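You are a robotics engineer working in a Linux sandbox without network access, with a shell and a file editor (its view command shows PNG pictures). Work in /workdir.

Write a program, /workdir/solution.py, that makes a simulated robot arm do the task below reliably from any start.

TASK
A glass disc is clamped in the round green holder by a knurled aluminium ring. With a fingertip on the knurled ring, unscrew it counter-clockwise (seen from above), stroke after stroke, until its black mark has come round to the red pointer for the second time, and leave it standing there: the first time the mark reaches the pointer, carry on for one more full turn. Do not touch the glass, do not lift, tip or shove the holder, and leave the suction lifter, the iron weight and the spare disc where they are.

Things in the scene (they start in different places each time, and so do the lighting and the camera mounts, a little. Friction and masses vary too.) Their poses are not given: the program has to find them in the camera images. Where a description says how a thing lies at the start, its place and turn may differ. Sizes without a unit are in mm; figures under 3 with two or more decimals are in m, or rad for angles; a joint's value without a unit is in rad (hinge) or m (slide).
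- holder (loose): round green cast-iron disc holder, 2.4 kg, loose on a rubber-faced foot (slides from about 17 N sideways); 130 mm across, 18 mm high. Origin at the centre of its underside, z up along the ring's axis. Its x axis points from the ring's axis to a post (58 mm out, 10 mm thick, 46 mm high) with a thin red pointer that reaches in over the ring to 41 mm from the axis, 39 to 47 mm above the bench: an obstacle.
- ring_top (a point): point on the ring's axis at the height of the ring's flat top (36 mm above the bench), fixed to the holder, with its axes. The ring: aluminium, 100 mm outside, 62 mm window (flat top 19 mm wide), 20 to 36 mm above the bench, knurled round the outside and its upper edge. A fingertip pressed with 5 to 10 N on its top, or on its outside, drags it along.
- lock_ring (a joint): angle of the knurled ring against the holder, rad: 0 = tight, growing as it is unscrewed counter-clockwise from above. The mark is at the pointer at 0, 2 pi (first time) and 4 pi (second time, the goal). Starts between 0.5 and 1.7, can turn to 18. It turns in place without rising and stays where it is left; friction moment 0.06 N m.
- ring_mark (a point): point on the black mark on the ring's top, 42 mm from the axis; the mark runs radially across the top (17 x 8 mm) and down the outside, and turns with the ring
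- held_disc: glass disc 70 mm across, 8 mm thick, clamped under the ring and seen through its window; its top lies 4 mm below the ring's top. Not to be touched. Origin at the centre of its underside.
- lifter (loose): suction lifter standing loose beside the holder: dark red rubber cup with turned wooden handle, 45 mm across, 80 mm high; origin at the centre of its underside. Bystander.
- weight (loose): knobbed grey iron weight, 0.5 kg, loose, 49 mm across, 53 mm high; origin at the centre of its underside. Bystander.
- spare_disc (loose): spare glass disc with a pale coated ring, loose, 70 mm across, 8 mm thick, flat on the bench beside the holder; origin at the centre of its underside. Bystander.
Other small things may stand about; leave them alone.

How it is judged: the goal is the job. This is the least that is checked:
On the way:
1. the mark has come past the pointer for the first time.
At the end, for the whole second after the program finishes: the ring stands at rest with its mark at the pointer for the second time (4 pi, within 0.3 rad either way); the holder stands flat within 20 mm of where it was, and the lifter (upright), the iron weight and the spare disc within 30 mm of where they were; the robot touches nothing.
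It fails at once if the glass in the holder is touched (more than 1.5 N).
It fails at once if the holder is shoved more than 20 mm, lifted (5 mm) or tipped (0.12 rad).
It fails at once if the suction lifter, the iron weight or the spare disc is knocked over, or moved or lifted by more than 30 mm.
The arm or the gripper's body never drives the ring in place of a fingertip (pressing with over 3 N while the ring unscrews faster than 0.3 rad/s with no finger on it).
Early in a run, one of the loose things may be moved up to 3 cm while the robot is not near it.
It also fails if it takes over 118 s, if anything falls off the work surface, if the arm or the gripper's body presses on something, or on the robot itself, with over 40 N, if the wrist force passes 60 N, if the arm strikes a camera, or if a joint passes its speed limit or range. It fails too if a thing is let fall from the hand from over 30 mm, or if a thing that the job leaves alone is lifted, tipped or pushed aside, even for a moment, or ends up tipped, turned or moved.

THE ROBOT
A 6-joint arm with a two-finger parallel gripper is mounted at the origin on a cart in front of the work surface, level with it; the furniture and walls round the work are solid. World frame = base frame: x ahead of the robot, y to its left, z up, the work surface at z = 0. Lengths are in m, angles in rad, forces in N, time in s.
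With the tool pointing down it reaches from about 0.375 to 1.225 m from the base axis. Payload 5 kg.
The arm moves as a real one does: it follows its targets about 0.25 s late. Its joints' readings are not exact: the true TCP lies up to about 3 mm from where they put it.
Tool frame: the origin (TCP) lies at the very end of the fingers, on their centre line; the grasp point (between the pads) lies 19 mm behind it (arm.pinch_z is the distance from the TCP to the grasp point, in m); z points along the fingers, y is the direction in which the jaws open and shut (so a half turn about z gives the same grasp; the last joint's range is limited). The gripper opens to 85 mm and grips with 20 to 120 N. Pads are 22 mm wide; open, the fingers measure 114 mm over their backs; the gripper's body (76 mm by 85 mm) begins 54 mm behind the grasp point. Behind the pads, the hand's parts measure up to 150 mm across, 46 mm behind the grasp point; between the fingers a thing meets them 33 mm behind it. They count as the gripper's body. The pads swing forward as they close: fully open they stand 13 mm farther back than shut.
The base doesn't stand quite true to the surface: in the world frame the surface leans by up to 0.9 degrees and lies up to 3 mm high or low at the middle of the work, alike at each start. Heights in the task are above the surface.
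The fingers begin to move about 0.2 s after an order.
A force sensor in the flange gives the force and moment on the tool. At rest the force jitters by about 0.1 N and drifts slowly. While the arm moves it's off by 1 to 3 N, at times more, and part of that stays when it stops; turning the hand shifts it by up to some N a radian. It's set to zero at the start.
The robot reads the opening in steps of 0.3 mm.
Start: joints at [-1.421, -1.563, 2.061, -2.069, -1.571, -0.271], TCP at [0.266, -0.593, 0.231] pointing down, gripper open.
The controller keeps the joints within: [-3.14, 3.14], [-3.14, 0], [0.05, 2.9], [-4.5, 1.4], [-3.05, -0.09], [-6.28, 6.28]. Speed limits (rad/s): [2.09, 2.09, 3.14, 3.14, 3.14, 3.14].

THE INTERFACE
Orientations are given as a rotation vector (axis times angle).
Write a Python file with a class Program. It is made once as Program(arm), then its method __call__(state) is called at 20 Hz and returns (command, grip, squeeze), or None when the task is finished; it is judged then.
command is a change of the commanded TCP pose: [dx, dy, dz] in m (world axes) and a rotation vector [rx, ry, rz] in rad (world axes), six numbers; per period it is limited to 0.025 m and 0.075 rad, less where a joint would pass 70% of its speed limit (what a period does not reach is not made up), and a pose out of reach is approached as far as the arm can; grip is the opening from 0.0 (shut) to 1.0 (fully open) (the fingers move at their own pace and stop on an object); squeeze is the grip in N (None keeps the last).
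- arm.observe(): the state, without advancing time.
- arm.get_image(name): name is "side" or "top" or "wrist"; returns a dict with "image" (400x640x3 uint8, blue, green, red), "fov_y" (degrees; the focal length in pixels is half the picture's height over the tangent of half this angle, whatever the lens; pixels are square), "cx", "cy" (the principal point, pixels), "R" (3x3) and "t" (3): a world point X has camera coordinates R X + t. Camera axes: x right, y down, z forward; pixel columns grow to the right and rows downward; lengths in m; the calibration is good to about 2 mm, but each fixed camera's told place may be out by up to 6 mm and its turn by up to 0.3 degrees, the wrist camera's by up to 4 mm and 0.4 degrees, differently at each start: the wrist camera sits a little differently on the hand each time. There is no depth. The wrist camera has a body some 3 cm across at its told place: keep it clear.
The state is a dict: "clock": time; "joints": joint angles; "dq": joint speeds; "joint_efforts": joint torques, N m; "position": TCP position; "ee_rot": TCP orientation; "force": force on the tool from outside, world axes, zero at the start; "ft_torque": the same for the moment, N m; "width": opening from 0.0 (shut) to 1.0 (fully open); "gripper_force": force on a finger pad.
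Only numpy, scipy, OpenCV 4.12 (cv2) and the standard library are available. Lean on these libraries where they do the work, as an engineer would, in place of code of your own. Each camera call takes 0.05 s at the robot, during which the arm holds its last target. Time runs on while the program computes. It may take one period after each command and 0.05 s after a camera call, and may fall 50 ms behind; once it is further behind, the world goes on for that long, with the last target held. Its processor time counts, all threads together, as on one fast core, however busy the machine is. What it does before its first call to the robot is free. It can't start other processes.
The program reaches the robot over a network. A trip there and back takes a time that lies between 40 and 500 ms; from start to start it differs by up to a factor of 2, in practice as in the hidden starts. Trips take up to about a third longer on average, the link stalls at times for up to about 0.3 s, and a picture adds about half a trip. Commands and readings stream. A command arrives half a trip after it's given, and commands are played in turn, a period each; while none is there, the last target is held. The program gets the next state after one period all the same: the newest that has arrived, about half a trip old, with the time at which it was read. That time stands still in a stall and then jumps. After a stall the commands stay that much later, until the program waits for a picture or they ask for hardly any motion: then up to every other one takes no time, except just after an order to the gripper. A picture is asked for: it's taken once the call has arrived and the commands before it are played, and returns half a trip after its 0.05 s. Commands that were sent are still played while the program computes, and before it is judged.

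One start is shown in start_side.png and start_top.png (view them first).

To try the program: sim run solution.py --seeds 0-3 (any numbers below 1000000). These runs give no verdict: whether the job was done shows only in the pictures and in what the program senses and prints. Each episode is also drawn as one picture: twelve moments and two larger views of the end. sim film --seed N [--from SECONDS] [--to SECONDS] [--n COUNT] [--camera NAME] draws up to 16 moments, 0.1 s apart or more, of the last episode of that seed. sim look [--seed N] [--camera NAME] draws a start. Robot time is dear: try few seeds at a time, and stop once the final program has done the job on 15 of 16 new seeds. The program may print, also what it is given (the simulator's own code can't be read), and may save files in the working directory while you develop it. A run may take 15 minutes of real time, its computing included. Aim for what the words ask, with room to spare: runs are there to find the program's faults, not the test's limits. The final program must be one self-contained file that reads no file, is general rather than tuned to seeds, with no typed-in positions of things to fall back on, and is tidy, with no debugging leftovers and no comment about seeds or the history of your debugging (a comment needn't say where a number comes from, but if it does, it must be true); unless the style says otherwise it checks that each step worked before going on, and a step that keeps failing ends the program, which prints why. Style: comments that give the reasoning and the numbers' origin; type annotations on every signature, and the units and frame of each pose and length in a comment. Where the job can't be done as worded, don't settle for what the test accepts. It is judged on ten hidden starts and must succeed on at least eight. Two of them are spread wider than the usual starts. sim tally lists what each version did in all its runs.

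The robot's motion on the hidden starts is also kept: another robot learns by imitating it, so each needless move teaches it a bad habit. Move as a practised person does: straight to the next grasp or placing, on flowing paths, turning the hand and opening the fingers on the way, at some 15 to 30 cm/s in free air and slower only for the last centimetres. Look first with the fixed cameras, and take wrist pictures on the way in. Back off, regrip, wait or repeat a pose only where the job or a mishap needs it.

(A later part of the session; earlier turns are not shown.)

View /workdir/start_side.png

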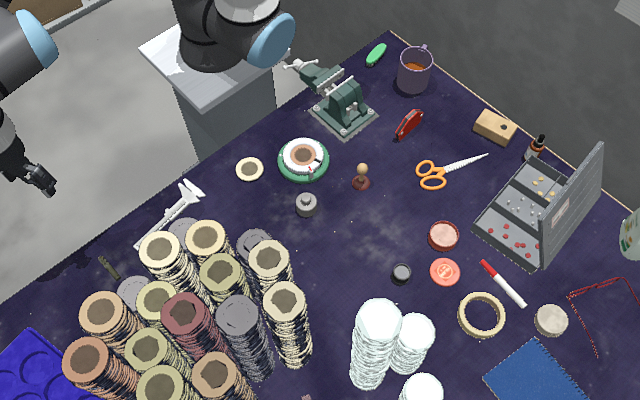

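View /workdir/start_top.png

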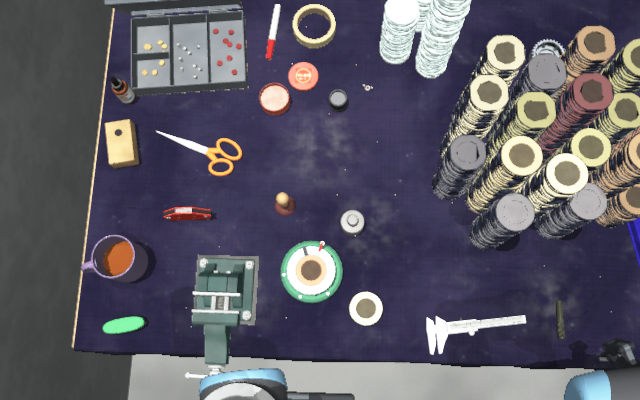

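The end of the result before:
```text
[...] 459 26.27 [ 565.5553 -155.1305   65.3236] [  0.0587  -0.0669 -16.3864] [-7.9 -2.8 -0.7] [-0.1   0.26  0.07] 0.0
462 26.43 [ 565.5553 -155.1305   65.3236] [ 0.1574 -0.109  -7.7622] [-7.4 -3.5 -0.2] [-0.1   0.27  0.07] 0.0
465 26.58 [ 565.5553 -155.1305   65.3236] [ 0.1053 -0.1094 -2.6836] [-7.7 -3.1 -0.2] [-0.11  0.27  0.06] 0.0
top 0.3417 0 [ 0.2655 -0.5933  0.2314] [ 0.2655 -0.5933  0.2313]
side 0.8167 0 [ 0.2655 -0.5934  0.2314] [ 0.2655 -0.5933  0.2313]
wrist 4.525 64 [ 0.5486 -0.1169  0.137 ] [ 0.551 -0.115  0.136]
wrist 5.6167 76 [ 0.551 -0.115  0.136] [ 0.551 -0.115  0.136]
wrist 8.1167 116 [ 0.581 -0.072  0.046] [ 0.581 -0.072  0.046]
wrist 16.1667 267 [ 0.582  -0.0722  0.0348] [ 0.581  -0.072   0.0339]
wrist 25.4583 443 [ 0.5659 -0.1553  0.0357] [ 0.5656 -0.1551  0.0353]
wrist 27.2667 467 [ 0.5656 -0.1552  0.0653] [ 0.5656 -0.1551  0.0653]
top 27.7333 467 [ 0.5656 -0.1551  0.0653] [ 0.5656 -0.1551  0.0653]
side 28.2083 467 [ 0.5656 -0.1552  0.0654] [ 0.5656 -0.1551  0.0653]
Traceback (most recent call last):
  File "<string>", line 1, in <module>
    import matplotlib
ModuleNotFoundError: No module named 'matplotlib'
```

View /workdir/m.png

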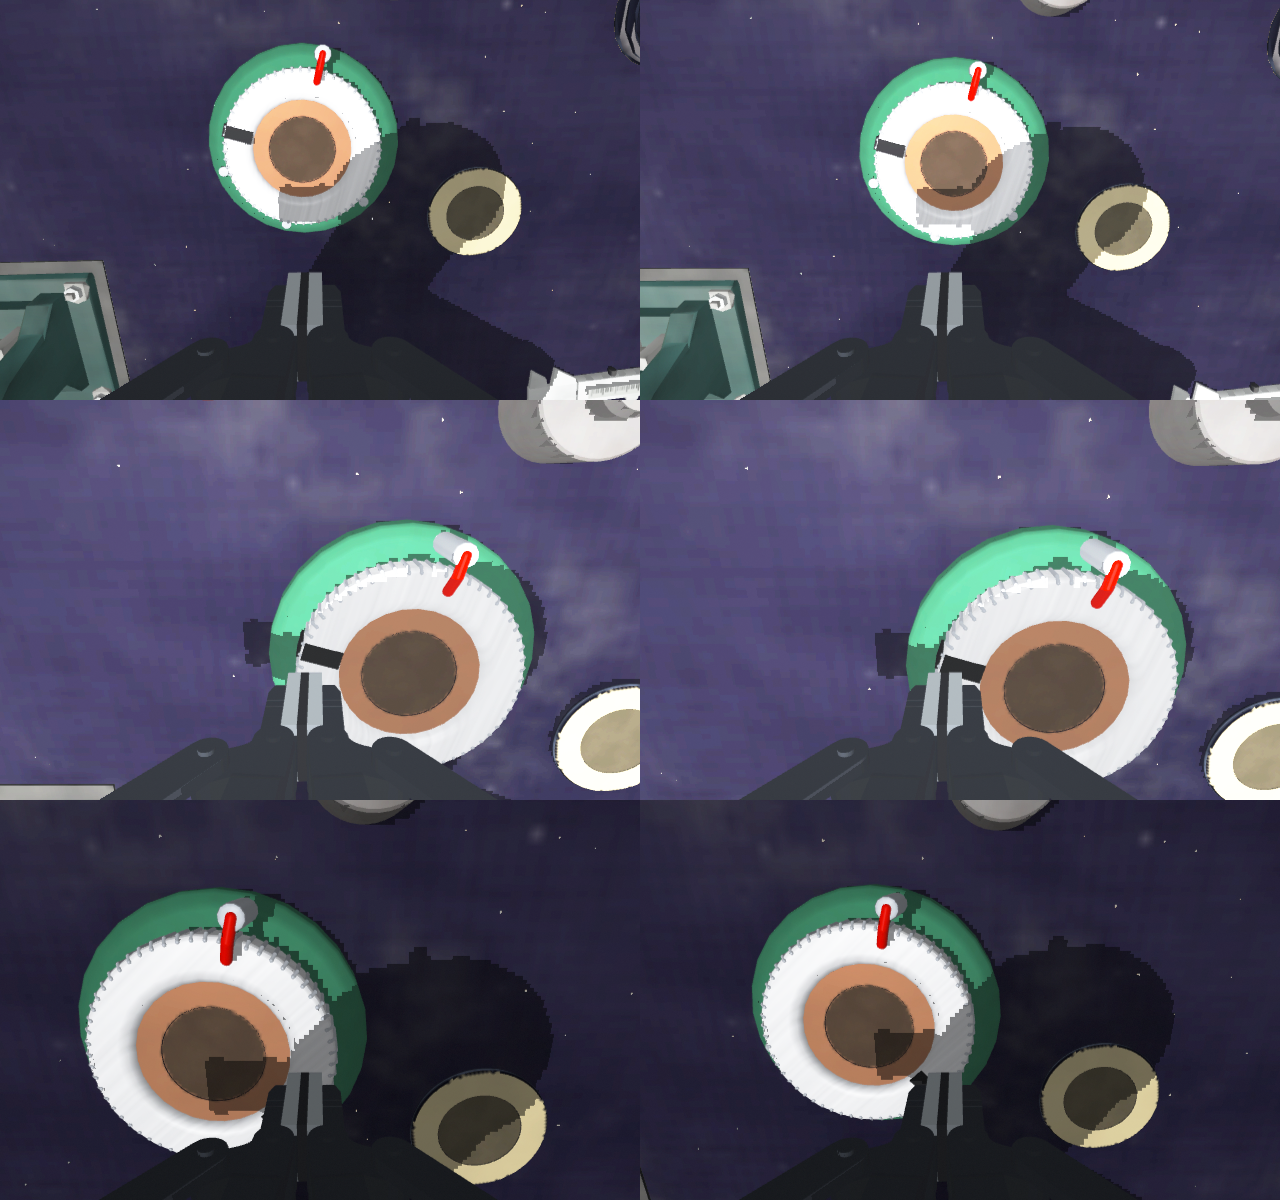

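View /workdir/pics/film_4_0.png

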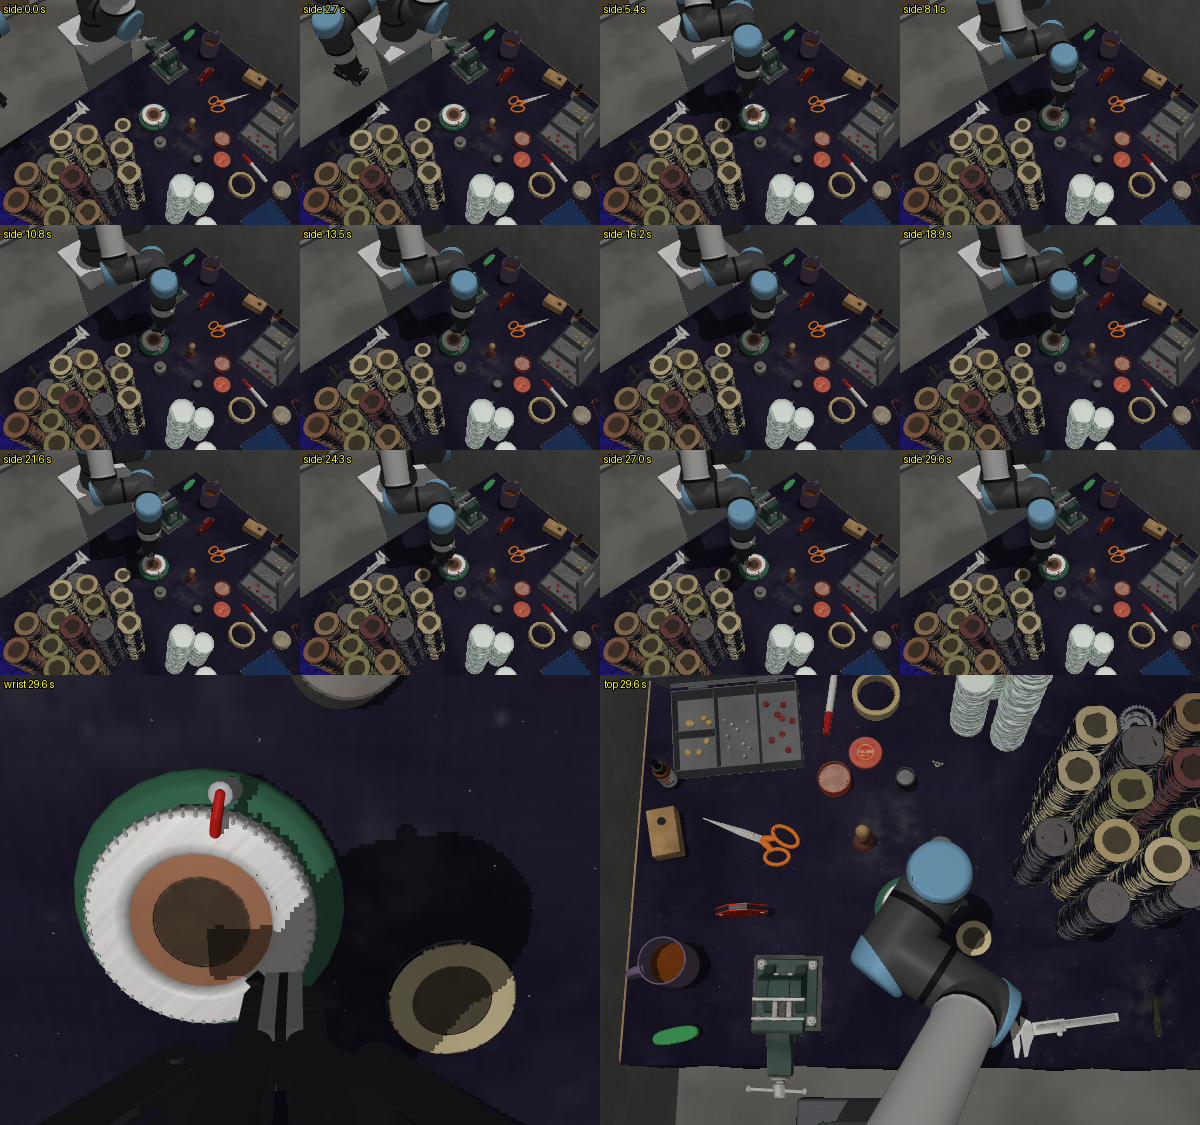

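```bash
cd /workdir; cat > solution.py <<'E'
"""Unscrew a disc holder's knurled ring with a fingertip until its mark stands at 4 pi.

The hand points down with its fingers shut and keeps one heading, like a finger
in a telephone dial. It presses on the ring's top, drags it round from one side of
the pointer to the other, hops back and does so again. The wrist camera reads the
mark after every stroke, so the turns are counted on the ring, not on the finger.

Units are m, rad, N and s. Points are in the world frame unless a comment says
otherwise. A "bearing" is an angle about the ring's axis, counter-clockwise from
the pointer; a "heading" is the same but from the world's x axis.
"""
from collections import deque
from dataclasses import dataclass
from typing import Any, Generator, Optional

import cv2
import numpy as np
from scipy.ndimage import gaussian_filter1d
from scipy.optimize import least_squares
from scipy.spatial.transform import Rotation

Array = np.ndarray
Picture = dict[str, Any]
Command = tuple[Array, float, float]
Steps = Generator[Command, None, Any]

TURN = 2 * np.pi
PERIOD = 0.05
UP = np.array([0.0, 0.0, 1.0])

# The holder, from the task's description: radii about its axis, heights in m.
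RING_TOP = 0.036            # above the bench
WINDOW_RADIUS = 0.031
RING_RADIUS = 0.050
BASE_RADIUS = 0.065
BASE_DEPTH = 0.018          # the green base's top, below the ring's top
GLASS_DEPTH = 0.004         # the glass, below the ring's top
POINTER_RISE = 0.007        # the pointer's middle, above the ring's top
MARK_WIDTH = 0.008
GOAL = 2 * TURN

# The outline of the shut hand in the wrist picture (column, row), read off pictures
# and widened by the 15 pixels or so that the camera's loose mount can shift it.
HAND_OUTLINE = np.array([(272, 257), (336, 257), (360, 275), (364, 318), (430, 322),
                         (540, 399), (70, 399), (180, 322), (242, 318), (248, 275)])


class Failure(Exception):
    """A step did not work and cannot be put right; the text says why."""


# ---------------------------------------------------------------- vision

@dataclass
class Holder:
    """Where the holder stands."""
    centre: Array    # middle of the ring's top, world frame, m
    pointer: float   # heading of the pointer, rad


def wrap(angle: float) -> float:
    """The same direction as `angle`, between -pi and pi."""
    return (angle + np.pi) % TURN - np.pi


def spoke(heading: Any) -> Array:
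    """The horizontal unit vector for each heading (rad), world frame."""
    return np.stack([np.cos(heading), np.sin(heading), np.zeros_like(heading)], axis=-1)


def camera_place(picture: Picture) -> Array:
    """The camera's optical centre, world frame, m."""
    return -picture["R"].T @ picture["t"]


def sample(picture: Picture, points: Array) -> tuple[Array, Array]:
    """Colours (blue, green, red) at a 2-D grid of world points, and which of them are in sight."""
    image = picture["image"]
    focal = image.shape[0] / 2 / np.tan(np.radians(picture["fov_y"]) / 2)
    local = points @ picture["R"].T + picture["t"]
    pixels = focal * local[..., :2] / local[..., 2:] + (picture["cx"], picture["cy"])
    pixels = pixels.astype(np.float32)
    clear = np.ones(image.shape[:2], np.uint8)
    if picture["name"] == "wrist":
        cv2.fillPoly(clear, [HAND_OUTLINE], 0)
    colours = cv2.remap(image, pixels, None, cv2.INTER_LINEAR, borderMode=cv2.BORDER_REPLICATE)
    return colours.astype(np.float32), cv2.remap(clear, pixels, None, cv2.INTER_NEAREST) > 0


def sample_round(picture: Picture, centre: Array, headings: Array,
                 radii: Array) -> tuple[Array, Array]:
    """`sample` on a level polar grid about `centre`: a row per heading, a column per radius."""
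    return sample(picture, centre + spoke(headings)[:, None] * radii[:, None])


def search_holder(picture: Picture, about: Array, reach: float) -> Optional[Array]:
    """The ring's centre, roughly, within `reach` (m) of `about` and at its height.

    The holder is the only thing that shows a white annulus with a green one around
    it. Each is matched in a plan view of the picture drawn at its own height.
    """
    cell = 0.002   # about a pixel of the fixed cameras
    offsets = np.arange(-reach - BASE_RADIUS, reach + BASE_RADIUS, cell)
    x, y = np.meshgrid(offsets, offsets)
    grid = about + np.stack([x, y, np.zeros_like(x)], axis=-1)
    half = round(BASE_RADIUS / cell)
    radius = cell * np.hypot(*np.mgrid[-half:half + 1, -half:half + 1])

    def share(mask: Array, inner: float, outer: float) -> Array:
        """For every cell, the share of the annulus about it that `mask` fills."""
        kernel = ((radius >= inner) & (radius <= outer)).astype(np.float32)
        return cv2.filter2D(mask.astype(np.float32), -1, kernel / kernel.sum(),
                            borderType=cv2.BORDER_CONSTANT)

    # Colours are judged by ratios, which shadows and exposure hardly change.
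    colours, seen = sample(picture, grid - BASE_DEPTH * UP)
    blue, green, red = cv2.split(colours)
    is_green = seen & (green > 1.2 * red) & (green > 1.08 * blue)
    colours, seen = sample(picture, grid)
    blue, green, red = cv2.split(colours)
    darkest = np.minimum(np.minimum(blue, green), red)
    is_white = seen & (darkest > 0.8 * np.maximum(np.maximum(blue, green), red)) & (darkest > 90)
    score = share(is_green, RING_RADIUS + cell, BASE_RADIUS) * (
        share(is_white, WINDOW_RADIUS, RING_RADIUS) - share(is_white, 0.0, WINDOW_RADIUS))
    best = np.unravel_index(score.argmax(), score.shape)
    return grid[best] if score[best] > 0.15 else None   # a perfect match would score 1


def fit_window(picture: Picture, rough: Array) -> Optional[tuple[Array, float]]:
    """Fit a circle to the edge between the orange disc and the ring around it.

    Returns the ring's centre at the height of `rough`, and the height of the ring's
    top (m) at which the window would have its true size.
    """
    headings = np.linspace(0, TURN, 120, endpoint=False)
    radii = np.arange(WINDOW_RADIUS - 0.007, WINDOW_RADIUS + 0.007, 0.0002)
    middle = rough - GLASS_DEPTH * UP
    colours, seen = sample_round(picture, middle, headings, radii)
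    warmth = (colours[..., 2] - colours[..., 0]) / (colours[..., 2] + colours[..., 0] + 20)
    fall = -gaussian_filter1d(warmth, 3, axis=1, order=1)
    # The disc's warmth is 0.2 to 0.35 and the ring's next to none.
    usable = seen.all(axis=1) & (warmth[:, :5].mean(axis=1) - warmth[:, -5:].mean(axis=1) > 0.07)
    edge = (spoke(headings) * radii[fall.argmax(axis=1), None])[usable, :2]
    if len(edge) < len(headings) // 3:
        return None
    fit = least_squares(lambda c: np.linalg.norm(edge - c[:2], axis=1) - c[2],
                        [0.0, 0.0, WINDOW_RADIUS], loss="cauchy", f_scale=0.0005, x_scale=0.001)
    if np.median(np.abs(fit.fun)) > 0.001 or abs(fit.x[2] - WINDOW_RADIUS) > 0.003:
        return None
    eye = camera_place(picture)[2]
    top = eye - (eye - middle[2]) * WINDOW_RADIUS / fit.x[2] + GLASS_DEPTH
    return rough + (fit.x[0], fit.x[1], 0.0), top


def find_pointer(picture: Picture, centre: Array) -> Optional[float]:
    """The heading of the red pointer (rad) about the ring's `centre`."""
    headings = np.linspace(0, TURN, 720, endpoint=False)
    radii = np.arange(0.043, 0.056, 0.001)   # the pointer spans 41 to 58 mm
    colours, seen = sample_round(picture, centre + POINTER_RISE * UP, headings, radii)
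    blue, green, red = cv2.split(colours)
    redness = seen * np.clip((red - np.maximum(blue, green)) / (red + 20) - 0.15, 0, None)
    profile = gaussian_filter1d(redness.mean(axis=1), 4, mode="wrap")
    return headings[profile.argmax()] if profile.max() > 0.03 else None


def find_mark(picture: Picture, centre: Array) -> Optional[float]:
    """The heading of the black mark (rad): a dark bar with bright ring on both sides.

    In the red channel the pointer is nearly as bright as the ring, so the mark can
    be told even where it lies under it. The edge of a shadow has one bright side only.
    """
    headings = np.linspace(0, TURN, 720, endpoint=False)
    radii = np.arange(0.035, 0.0455, 0.001)   # clear of the ring's rim and knurling
    colours, seen = sample_round(picture, centre, headings, radii)
    brightness = np.log(colours[..., 2] + 10).mean(axis=1)
    width = round(MARK_WIDTH / radii.mean() / headings[1])   # in headings
    bar = gaussian_filter1d(brightness, width / 4, mode="wrap")
    contrast = np.minimum(np.roll(bar, width), np.roll(bar, -width)) - bar
    seen = seen.all(axis=1)
    contrast *= seen & np.roll(seen, width) & np.roll(seen, -width)
    return headings[contrast.argmax()] if contrast.max() > 0.5 else None
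E
cat > t.py <<'E'
import pickle,glob,time
from solution import *
np.set_printoptions(precision=4,suppress=True,linewidth=150)
def go(c,n,st=None):
    c['name']=n; t=time.process_time()
    r=search_holder(c,np.array([.6,-.1,.036]),.4 if n!='wrist' else .08); t1=time.process_time()-t
    if r is None: print(n,'none'); return
    f=fit_window(c,r)
    if f is None: print(n,r,'nofit'); return
    print(n,r,f,find_pointer(c,f[0]),find_mark(c,f[0]),round(t1,3),round(time.process_time()-t,3), camera_place(c)-st['position'] if st else '')
for f in sorted(glob.glob('data/p0*')):
    d=pickle.load(open(f,'rb'))
    for n in('top','side'): go(d[n],n)
log,pics=pickle.load(open(glob.glob('data/p1*')[0],'rb'))
for p in pics: go(p[1],p[0],p[2])
E
python3 t.py
for s in $(seq 10 39); do sim look --seed $s --camera top >/dev/null; done
python3 - <<'E'
import cv2,numpy as np
im=[cv2.imread(f'/workdir/pics/look_{i}.png') for i in range(8,38)] if False else None
import glob,os
fs=sorted(glob.glob('/workdir/pics/look_*.png'),key=os.path.getmtime)[-30:]
im=[cv2.imread(f)[90:350,190:490] for f in fs]
cv2.imwrite('/workdir/m.png',np.vstack([np.hstack(im[i:i+6]) for i in range(0,30,6)]))
E
```

View /workdir/m.png

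```text
top [ 0.537 -0.057  0.036] (array([ 0.5369, -0.0571,  0.036 ]), np.float64(0.04158184888462424)) 0.08726646259971647 0.7504915783575618 0.048 0.052 
side [ 0.545 -0.067  0.036] (array([ 0.5423, -0.0657,  0.036 ]), np.float64(0.02376399839082621)) 0.09599310885968812 0.7330382858376184 0.04 0.043 
top [ 0.603 -0.077  0.036] (array([ 0.6049, -0.0766,  0.036 ]), np.float64(0.03884056598178898)) 5.977752688080579 1.3700834628155487 0.038 0.042 
side [ 0.607 -0.075  0.036] (array([ 0.6053, -0.0736,  0.036 ]), np.float64(0.025107072244993752)) 5.995205980600522 1.361356816555577 0.038 0.042 
top [ 0.583 -0.117  0.036] (array([ 0.5846, -0.1168,  0.036 ]), np.float64(0.02501967392972459)) 6.030112565640408 1.2915436464758039 0.039 0.042 
side [ 0.579 -0.115  0.036] (array([ 0.5763, -0.1126,  0.036 ]), np.float64(0.01988562895584089)) 6.030112565640408 1.2740903539558606 0.039 0.043 
top [ 0.583 -0.117  0.036] (array([ 0.5846, -0.1168,  0.036 ]), np.float64(0.02501967392972459)) 6.030112565640408 1.2915436464758039 0.043 0.046 [0.0769 0.5048 1.1145]
side [ 0.579 -0.115  0.036] (array([ 0.5763, -0.1126,  0.036 ]), np.float64(0.01988562895584089)) 6.030112565640408 1.2740903539558606 0.038 0.041 [0.808  0.0732 0.9668]
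wrist [ 0.579 -0.119  0.036] (array([ 0.579, -0.118,  0.036]), np.float64(0.03904208157735908)) 6.03883921190038 1.2915436464758039 0.005 0.008 [ 0.0782 -0.0138  0.1454]
wrist [ 0.579 -0.119  0.036] (array([ 0.5789, -0.1182,  0.036 ]), np.float64(0.03874973598772749)) 6.03883921190038 1.2915436464758039 0.004 0.007 [ 0.0845 -0.0072  0.1428]
wrist [ 0.581 -0.119  0.036] (array([ 0.5789, -0.1192,  0.036 ]), np.float64(0.03753647138186994)) 6.030112565640408 None 0.005 0.008 [ 0.0846 -0.0072  0.1429]
wrist [ 0.581 -0.117  0.036] (array([ 0.5788, -0.1192,  0.036 ]), np.float64(0.037459046292690534)) 6.030112565640408 None 0.005 0.008 [ 0.0843 -0.0071  0.1431]
wrist [ 0.579 -0.119  0.036] (array([ 0.5784, -0.1186,  0.036 ]), np.float64(0.03872515808265717)) 6.047565858160352 None 0.004 0.007 [ 0.0845 -0.0072  0.1429]
wrist [ 0.579 -0.119  0.036] (array([ 0.5785, -0.1184,  0.036 ]), np.float64(0.03888114022812031)) 6.03883921190038 None 0.004 0.007 [ 0.0846 -0.0072  0.1427]
top none
side [ 0.579 -0.115  0.036] (array([ 0.5763, -0.1127,  0.036 ]), np.float64(0.017912709886274133)) 6.03883921190038 None 0.037 0.041 [ 0.508  -0.365   1.1328]
```

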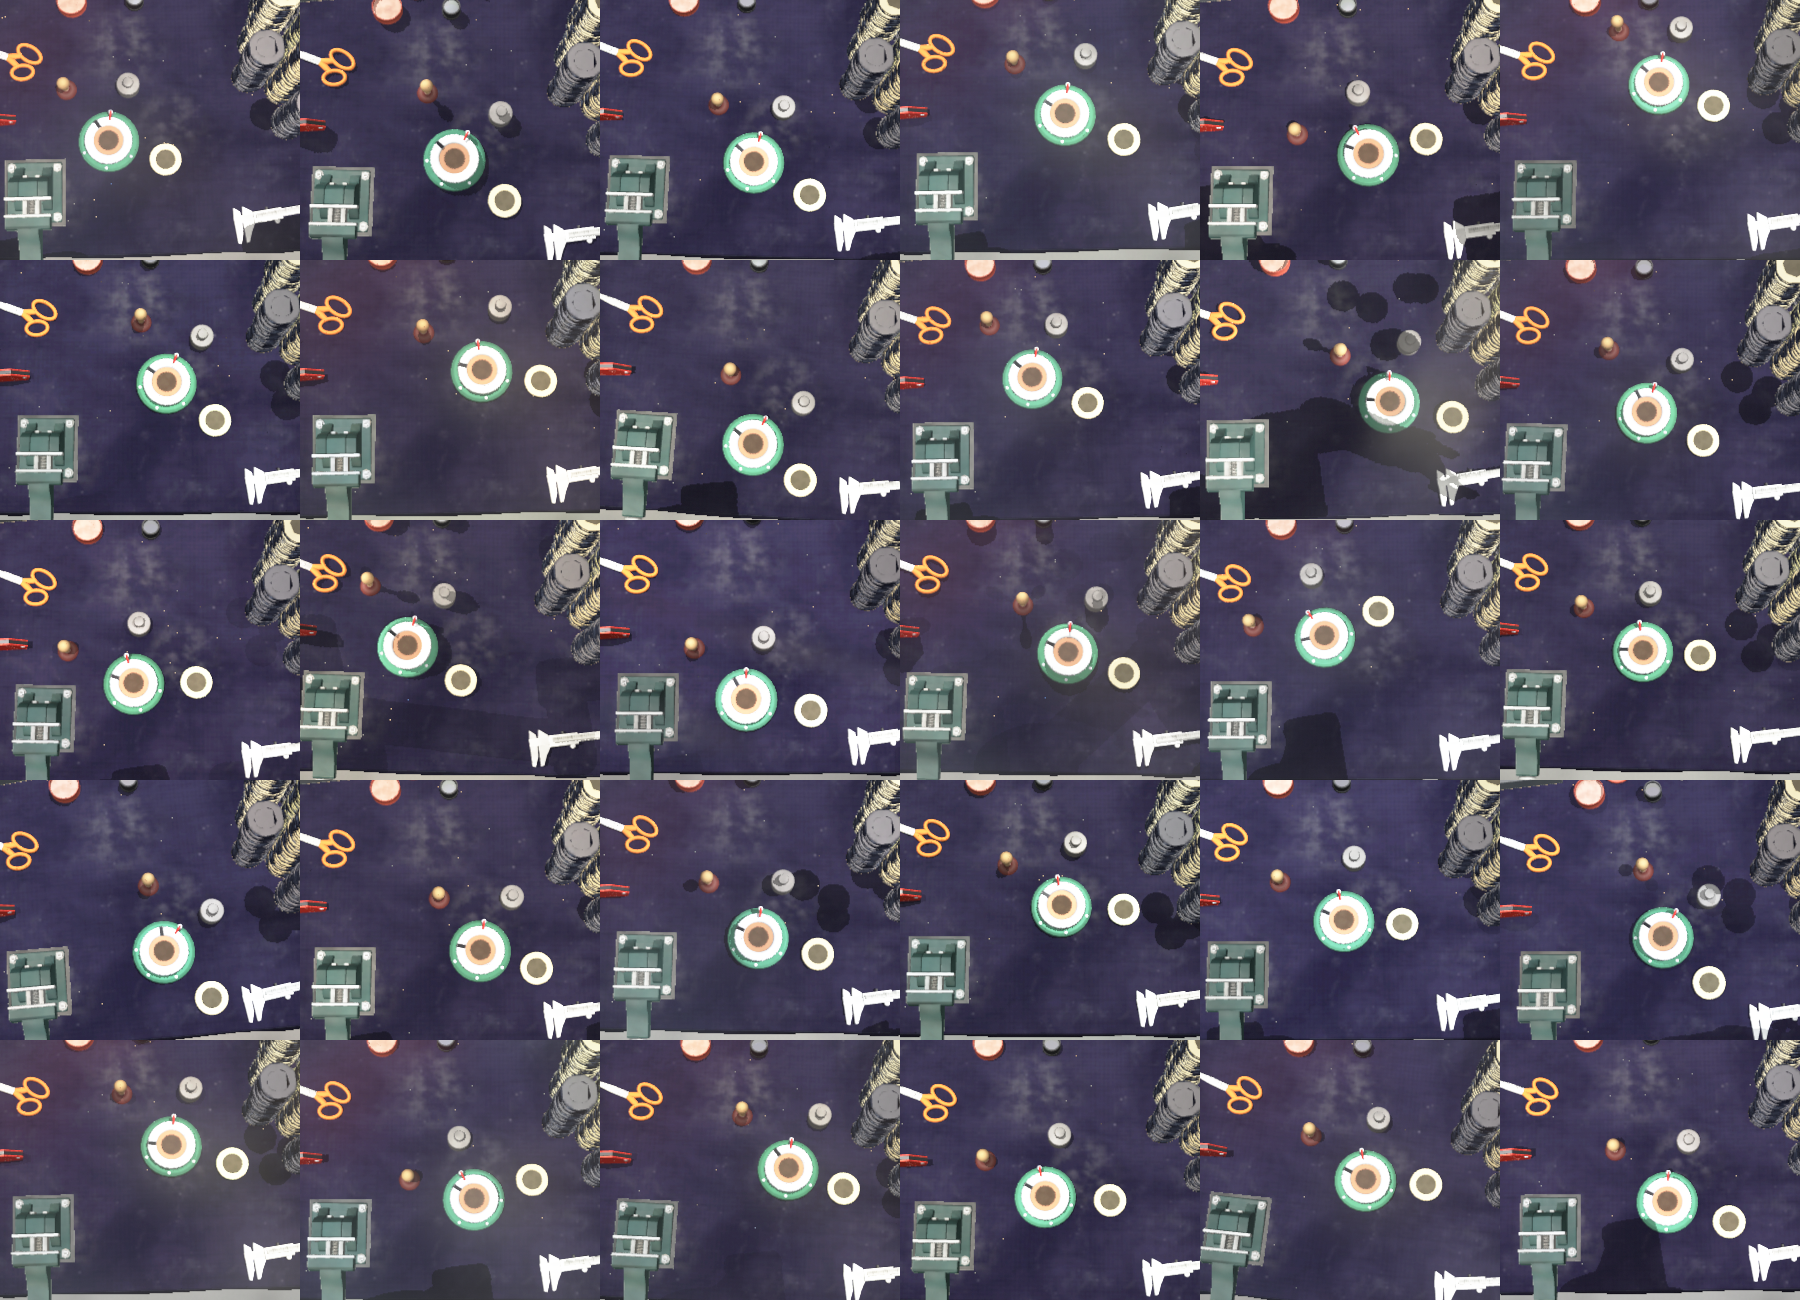

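```bash
cd /workdir; python3 - <<'E'
s=open('solution.py').read()
s=s.replace("from scipy.ndimage","from scipy.interpolate import BPoly\nfrom scipy.ndimage")
s=s.replace('''class Failure(Exception):
    """A step did not work and cannot be put right; the text says why."""
''','''# Strokes. The shut fingertips measure about 22 x 10 mm and press flat, so they rest
# on the ring even when some mm off their track and cannot reach down to the glass.
TRACK_RADIUS = 0.041        # the middle of the ring's flat top
FIRST_BEARING = 0.65        # puts the fingers' centre 25 mm beside the pointer
LAST_BEARING = TURN - FIRST_BEARING
RESERVE = 0.5               # the final stroke ends this much early, leaving room to trim
TRIM_TOLERANCE = 0.08       # a larger miss is trimmed while the finger is still down
TOLERANCE = 0.15            # half of what the task allows

# Pressing. The stiffnesses (N/m) were measured by pressing on the ring.
PRESS = 7.5                 # the middle of the task's 5 to 10 N
SERVO_STIFFNESS = 22e3      # between the commanded and the reported TCP
CONTACT_STIFFNESS = 45e3    # between the reported TCP and the ring
TOUCH = 3.0                 # the force sensor may be off by nearly this much in motion
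MAX_PRESS = 38.0            # well short of the wrist's 60 N
MAX_SIDEWAYS = 15.0         # the holder slides from 17 N

SQUEEZE = 40.0              # keeps the fingers firmly shut
MAX_STROKES = 7             # three should do, and a trim or two
MAX_ATTEMPTS = 3


class Mishap(Exception):
    """A step did not work; the text says why."""
''')
s+='''

def find_holder(picture: Picture, about: Array, reach: float) -> Optional[Holder]:
    """The holder, if it is within `reach` (m) of `about` (world frame, at the ring's top)."""
    rough = search_holder(picture, about, reach)
    window = None if rough is None else fit_window(picture, rough)
    if window is None:
        return None
    centre, top = window
    pointer = find_pointer(picture, centre)
    return None if pointer is None else Holder(centre, pointer, top)


# ---------------------------------------------------------------- motion

def progress(length: float, speed: float, ramp: float) -> Array:
    """The share of a move done after each period, easing in and out over `ramp` seconds."""
    count = max(2, int(np.ceil((length / speed + ramp) / PERIOD)))
    time = (np.arange(count) + 0.5) * PERIOD
    pace = np.sin(np.pi / 2 * np.minimum(1.0, np.minimum(time, time[::-1]) / ramp)) ** 2
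    return np.cumsum(pace) / pace.sum()


class Surface:
    """The ring's top as the finger feels it: a plane, learnt by a Kalman filter.

    A force is reported about 0.6 s after the command that caused it, and the bench's
    lean alone is worth 10 N over half a stroke. Force feedback would come too late, so
    the readings only refine this plane and the finger is steered along it.
    """

    def __init__(self, centre: Array) -> None:
        """Start from a level plane through `centre` (world frame, m)."""
        self.centre = centre
        self.plane = np.array([centre[2], 0.0, 0.0])            # height, slopes along x and y
        self.covariance = np.diag([0.005, 0.01, 0.01]) ** 2     # the bench leans up to 0.016

    def terms(self, point: Array) -> Array:
        """What the plane's three numbers are multiplied by at `point` (world frame, m)."""
        return np.r_[1.0, (point - self.centre)[:2]]

    def height(self, point: Array) -> float:
        """The reported TCP height (m) at which the finger just touches, under `point`."""
        return self.terms(point) @ self.plane

    def pressing(self, point: Array) -> Array:
        """The target (world frame, m) over `point` that presses with PRESS."""
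        sink = PRESS / CONTACT_STIFFNESS + PRESS / SERVO_STIFFNESS
        return np.r_[point[:2], self.height(point) - sink]

    def learn(self, tcp: Array, press: float) -> None:
        """Take in one reading: the reported TCP (world frame, m) and its upward force (N)."""
        surprise = tcp[2] + press / CONTACT_STIFFNESS - self.height(tcp)
        if press < TOUCH and surprise > 0:
            return   # a finger in the air only shows that the ring is lower than it
        terms = self.terms(tcp)
        self.covariance[0, 0] += 0.00004 ** 2   # lets the height follow the joints' friction
        gain = self.covariance @ terms / (terms @ self.covariance @ terms + 0.0002 ** 2)
        self.plane += gain * surprise
        self.covariance -= np.outer(gain, terms @ self.covariance)


class Program:
    """The job, written as a generator that yields one command per period."""

    holder: Holder
    surface: Surface
    heading: float   # of the tool's x axis, the side on which the wrist camera sits

    def __init__(self, arm: Any) -> None:
        self.arm = arm
        self.state = arm.observe()
        self.fresh = False                             # whether `state` is a new reading
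        self.target = np.array(self.state["position"])  # commanded TCP, world frame, m
        self.free_forces: deque[Array] = deque([np.zeros(3)], maxlen=9)
        self.angle = 1.1     # the ring's, as last seen; it starts between 0.5 and 1.7
        self.dragged = 0.0   # how far the finger has gone round on the ring since, rad
        self.bearing = 0.0   # of the finger's target
        self.steps = self.run()

    def __call__(self, state: dict[str, Any]) -> Optional[Command]:
        self.fresh = state["clock"] > self.state["clock"]
        self.state = state
        # The force sensor drifts and shifts as the hand turns: it is zeroed in free air.
        if self.fresh and state["position"][2] > RING_TOP + 0.008:
            self.free_forces.append(np.array(state["force"]))
        return next(self.steps, None)

    def run(self) -> Steps:
        """Go to the holder, dial, and check from above; try again only after a mishap."""
        try:
            yield from self.approach()
            self.survey()
            for _ in range(MAX_ATTEMPTS):
                try:
                    yield from self.dial()
                except Mishap as mishap:
                    print(f"Lifting off to look again: {mishap}.")
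                yield from self.glide([self.target + 0.06 * UP, self.viewpoint()], 0.2, 0.3)
                self.survey()
                if abs(GOAL - self.angle) < TOLERANCE:
                    print(f"Done: the ring stands {self.angle - GOAL:+.3f} rad from 4 pi.")
                    return
            raise Mishap(f"after {MAX_ATTEMPTS} attempts the ring is at {self.angle:.2f} rad")
        except Mishap as mishap:
            print(f"Giving up: {mishap}.")

    # ------------------------------------------------------------ looking

    def picture(self, name: str) -> Picture:
        """A picture that knows which camera took it."""
        return dict(self.arm.get_image(name), name=name)

    def locate(self) -> None:
        """Find the holder with a fixed camera, anywhere within 0.4 m of the middle of its view."""
        for name in ("top", "side", "top", "side"):
            picture = self.picture(name)
            eye, axis = camera_place(picture), picture["R"][2]
            holder = find_holder(picture, eye + axis * (RING_TOP - eye[2]) / axis[2], 0.4)
            if holder is not None:
                self.holder = holder
                return
        raise Mishap("neither fixed camera shows the holder")

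    def survey(self) -> None:
        """Measure the holder and the mark from the viewpoint. The holder may have been moved."""
        for _ in range(3):
            picture = self.picture("wrist")
            holder = find_holder(picture, self.holder.centre, 0.06)
            if holder is not None:
                self.holder = holder
                if self.read_mark(picture):
                    return
        raise Mishap("the wrist camera does not show the holder and its mark")

    def read_mark(self, picture: Picture) -> bool:
        """Update the ring's angle from a wrist picture; False if the mark is not seen.

        The ring has turned by anything from nothing to the finger's travel. That span is
        less than a turn, so the count of turns is safe however much the finger slipped.
        """
        mark = find_mark(picture, self.holder.centre)
        if mark is None:
            return False
        middle = self.angle + self.dragged / 2
        self.angle = middle + wrap(mark - self.holder.pointer - middle)
        self.dragged = 0.0
        return True

    def check_stroke(self) -> None:
        """With the finger on the ring, see that the ring has followed the last stroke."""
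        before, dragged = self.angle, self.dragged
        if not self.read_mark(self.picture("wrist")):
            raise Mishap("the mark is out of sight")
        print(f"The finger went {dragged:.2f} rad, the ring {self.angle - before:.2f}.")
        if abs(self.angle - before - dragged) > 1.0:
            raise Mishap("the ring did not follow the finger")

    # ------------------------------------------------------------ moving

    def step(self, target: Array, turn: Array = np.zeros(3)) -> Command:
        """The command to `target` (world frame, m), turning by a rotation vector, fingers shut."""
        move, self.target = target - self.target, target
        return np.r_[move, turn], 0.0, SQUEEZE

    def glide(self, controls: list[Array], speed: float, ramp: float,
              turn: Array = np.zeros(3)) -> Steps:
        """Follow the Bezier curve from here by `controls` (world frame, m) at `speed` (m/s)."""
        curve = BPoly(np.array([self.target, *controls])[:, None], [0, 1])
        knots = np.linspace(0, 1, 100)
        arc = np.r_[0, np.cumsum(np.linalg.norm(np.diff(curve(knots), axis=0), axis=1))]
        shares = progress(arc[-1], speed, ramp)
        for share, gain in zip(shares, np.diff(shares, prepend=0.0)):
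            yield self.step(curve(np.interp(share * arc[-1], arc, knots)), gain * turn)

    def viewpoint(self) -> Array:
        """The TCP (world frame, m) from which the wrist camera sees the whole ring."""
        return self.holder.centre - 0.015 * spoke(self.heading) + 0.09 * UP

    def track(self, bearing: float) -> Array:
        """The point of the finger's track (world frame, m) at `bearing`."""
        return self.holder.centre + TRACK_RADIUS * spoke(self.holder.pointer + bearing)

    def force(self) -> Array:
        """The contact force on the finger, world axes, N."""
        return self.state["force"] - np.median(self.free_forces, axis=0)

    def approach(self) -> Steps:
        """Swing to the viewpoint, shutting the fingers and turning the hand on the way."""
        self.locate()
        # The camera goes on the pointer's side, where the hand does not hide the pointer,
        # but never far round sideways, where it would stick out towards tall clutter.
        self.heading = float(np.clip(wrap(self.holder.pointer), -0.45, 0.45))
        down = Rotation.from_euler("xz", [np.pi, self.heading])
        turn = (down * Rotation.from_rotvec(self.state["ee_rot"]).inv()).as_rotvec()
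        # The bench carries stacks higher than the hand, so the path stays high and bows
        # in towards the base, nearly as far as the arm can draw in (0.375 m).
        middle = (self.target + self.viewpoint())[:2]
        bow = np.r_[0.44 * middle / np.linalg.norm(middle), self.target[2]]
        yield from self.glide([bow, self.viewpoint()], 0.28, 0.5, turn)

    def touch_down(self, bearing: float) -> Steps:
        """Come down from the viewpoint and feel for the ring's top at `bearing`."""
        self.bearing = bearing
        # The stated height and the one seen are each good to a few mm, for different reasons.
        top = (RING_TOP + self.holder.seen_top) / 2
        above = np.r_[self.track(bearing)[:2], top + 0.004]
        yield from self.glide([above + 0.05 * UP, above], 0.18, 0.3)
        self.picture("wrist")
        while self.force()[2] < TOUCH or self.state["position"][2] > top + 0.008:
            if self.state["position"][2] < top - 0.006:
                raise Mishap("the finger did not meet the ring")
            # The target leads the reported TCP by so little that the touch stays near
            # 20 N however late its news comes.
            lead = 0.0013 + 0.25 * max(0.0, self.target[2] - top)
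            sink = np.clip(self.target[2] - (self.state["position"][2] - lead), 0.0, 0.0003)
            yield self.step(self.target - sink * UP)
        self.surface = Surface(self.holder.centre)
        self.surface.learn(self.state["position"], self.force()[2])

    def stroke(self, end: float, speed: float) -> Steps:
        """Drag the ring until the finger is at bearing `end`, at up to `speed` (rad/s)."""
        start = self.bearing
        for share in progress(abs(end - start), speed, 0.4):
            force = self.force()
            if force[2] > MAX_PRESS or np.hypot(*force[:2]) > MAX_SIDEWAYS:
                raise Mishap(f"the finger met a force of {np.linalg.norm(force):.0f} N")
            if self.fresh:
                self.surface.learn(self.state["position"], force[2])
            bearing = start + share * (end - start)
            self.dragged += bearing - self.bearing
            self.bearing = bearing
            yield self.step(self.surface.pressing(self.track(bearing)))

    def hop(self, bearing: float) -> Steps:
        """Lift off and land at `bearing`, both above the pointer and inside its tip."""
        self.bearing = bearing
        landing = self.surface.pressing(self.track(bearing))
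        controls = [end + 0.35 * (self.holder.centre - end) + 0.035 * UP
                    for end in (self.target, landing)]
        yield from self.glide([*controls, landing], 0.16, 0.3)

    # ------------------------------------------------------------ dialling

    def next_travel(self) -> float:
        """How far the next stroke should turn the ring (rad), if the finger had room."""
        angle = self.angle + self.dragged
        # The first stroke stops the mark short of the pointer: further on, the finger
        # would land on it and hide it. Later strokes leave it in sight by themselves.
        return (TURN - 0.4 if angle < np.pi else GOAL) - angle

    def next_start(self) -> float:
        """The bearing at which the next stroke begins."""
        end = LAST_BEARING if self.angle + self.dragged < np.pi else LAST_BEARING - RESERVE
        return float(np.clip(end - self.next_travel(), FIRST_BEARING, LAST_BEARING))

    def dial(self) -> Steps:
        """Stroke after stroke until the mark is seen at its goal; the finger is left down."""
        yield from self.touch_down(self.next_start())
        speed = 1.2   # rad/s, while the ring's lean is still being learnt
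        for _ in range(MAX_STROKES):
            end = np.clip(self.bearing + self.next_travel(), FIRST_BEARING, LAST_BEARING)
            yield from self.stroke(end, speed)
            speed = 1.9
            if abs(GOAL - self.angle - self.dragged) > TRIM_TOLERANCE:
                yield from self.hop(self.next_start())
            else:
                for _ in range(5):   # the arm is 0.25 s behind its target
                    yield self.step(self.target)
            self.check_stroke()
            if abs(GOAL - self.angle) < TRIM_TOLERANCE:
                return
        raise Mishap(f"{MAX_STROKES} strokes did not bring the mark to its goal")
'''
s=s.replace('''    pointer: float   # heading of the pointer, rad
''','''    pointer: float   # heading of the pointer, rad
    seen_top: float  # height of the ring's top judged by its apparent size, m
''')
open('solution.py','w').write(s)
E
cat > mkdbg.sh <<'E'
cat solution.py > dbg.py; cat >> dbg.py <<'F'

import pickle, time as _t
_P=Program
class Program(_P):
    def __init__(s,arm):
        s.log=[];s.pics=[]; super().__init__(arm)
    def picture(s,n):
        p=super().picture(n); s.pics.append((p,len(s.log),getattr(s,'holder',None) and dict(vars(s.holder)),s.angle,s.dragged)); return p
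    def __call__(s,st):
        c=super().__call__(st)
        s.log.append((st,s.target.copy(),s.force(),s.bearing,s.surface.plane.copy() if hasattr(s,'surface') else None))
        if c is None:
            n=f'/workdir/data/d_{int(_t.time())}_{s.holder.centre[0]:.3f}.pkl'; print(n); pickle.dump((s.log,s.pics),open(n,'wb'))
        return c
F
E
sh mkdbg.sh; sim run dbg.py --seeds 1-3
```

```text
seed 1: ran (38.39 s)
  peaks (forces smoothed over 0.04 s; joint_speed as a share of its limit): {'wrist_N': 23.63, 'joint_speed': 0.28}
  printed:
    Lifting off to look again: the mark is out of sight.
    Lifting off to look again: the mark is out of sight.
    The finger went 3.23 rad, the ring 2.85.
    The finger went 0.38 rad, the ring 0.37.
    Done: the ring stands +0.000 rad from 4 pi.
    /workdir/data/d_1799214075_0.540.pkl
seed 2: ran (31.16 s)
  peaks (forces smoothed over 0.04 s; joint_speed as a share of its limit): {'wrist_N': 14.71, 'joint_speed': 0.27}
  printed:
    The finger went 4.23 rad, the ring 3.65.
    Lifting off to look again: the mark is out of sight.
    The finger went 3.56 rad, the ring 3.09.
    Lifting off to look again: the mark is out of sight.
    Done: the ring stands -0.079 rad from 4 pi.
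    /workdir/data/d_1799214074_0.597.pkl
seed 3: ran (31.6 s)
  peaks (forces smoothed over 0.04 s; joint_speed as a share of its limit): {'wrist_N': 36.05, 'joint_speed': 0.26}
  printed:
    The finger went 4.98 rad, the ring 4.42.
    Lifting off to look again: the mark is out of sight.
    Lifting off to look again: the finger met a force of 33 N.
    Lifting off to look again: the finger met a force of 33 N.
    Giving up: after 3 attempts the ring is at 9.60 rad.
    /workdir/data/d_1799214070_0.508.pkl
seed 1 drawn, picture: /workdir/pics/film_7_1.png
seed 2 drawn, picture: /workdir/pics/film_7_2.png
seed 3 drawn, picture: /workdir/pics/film_7_3.png
3 run
```

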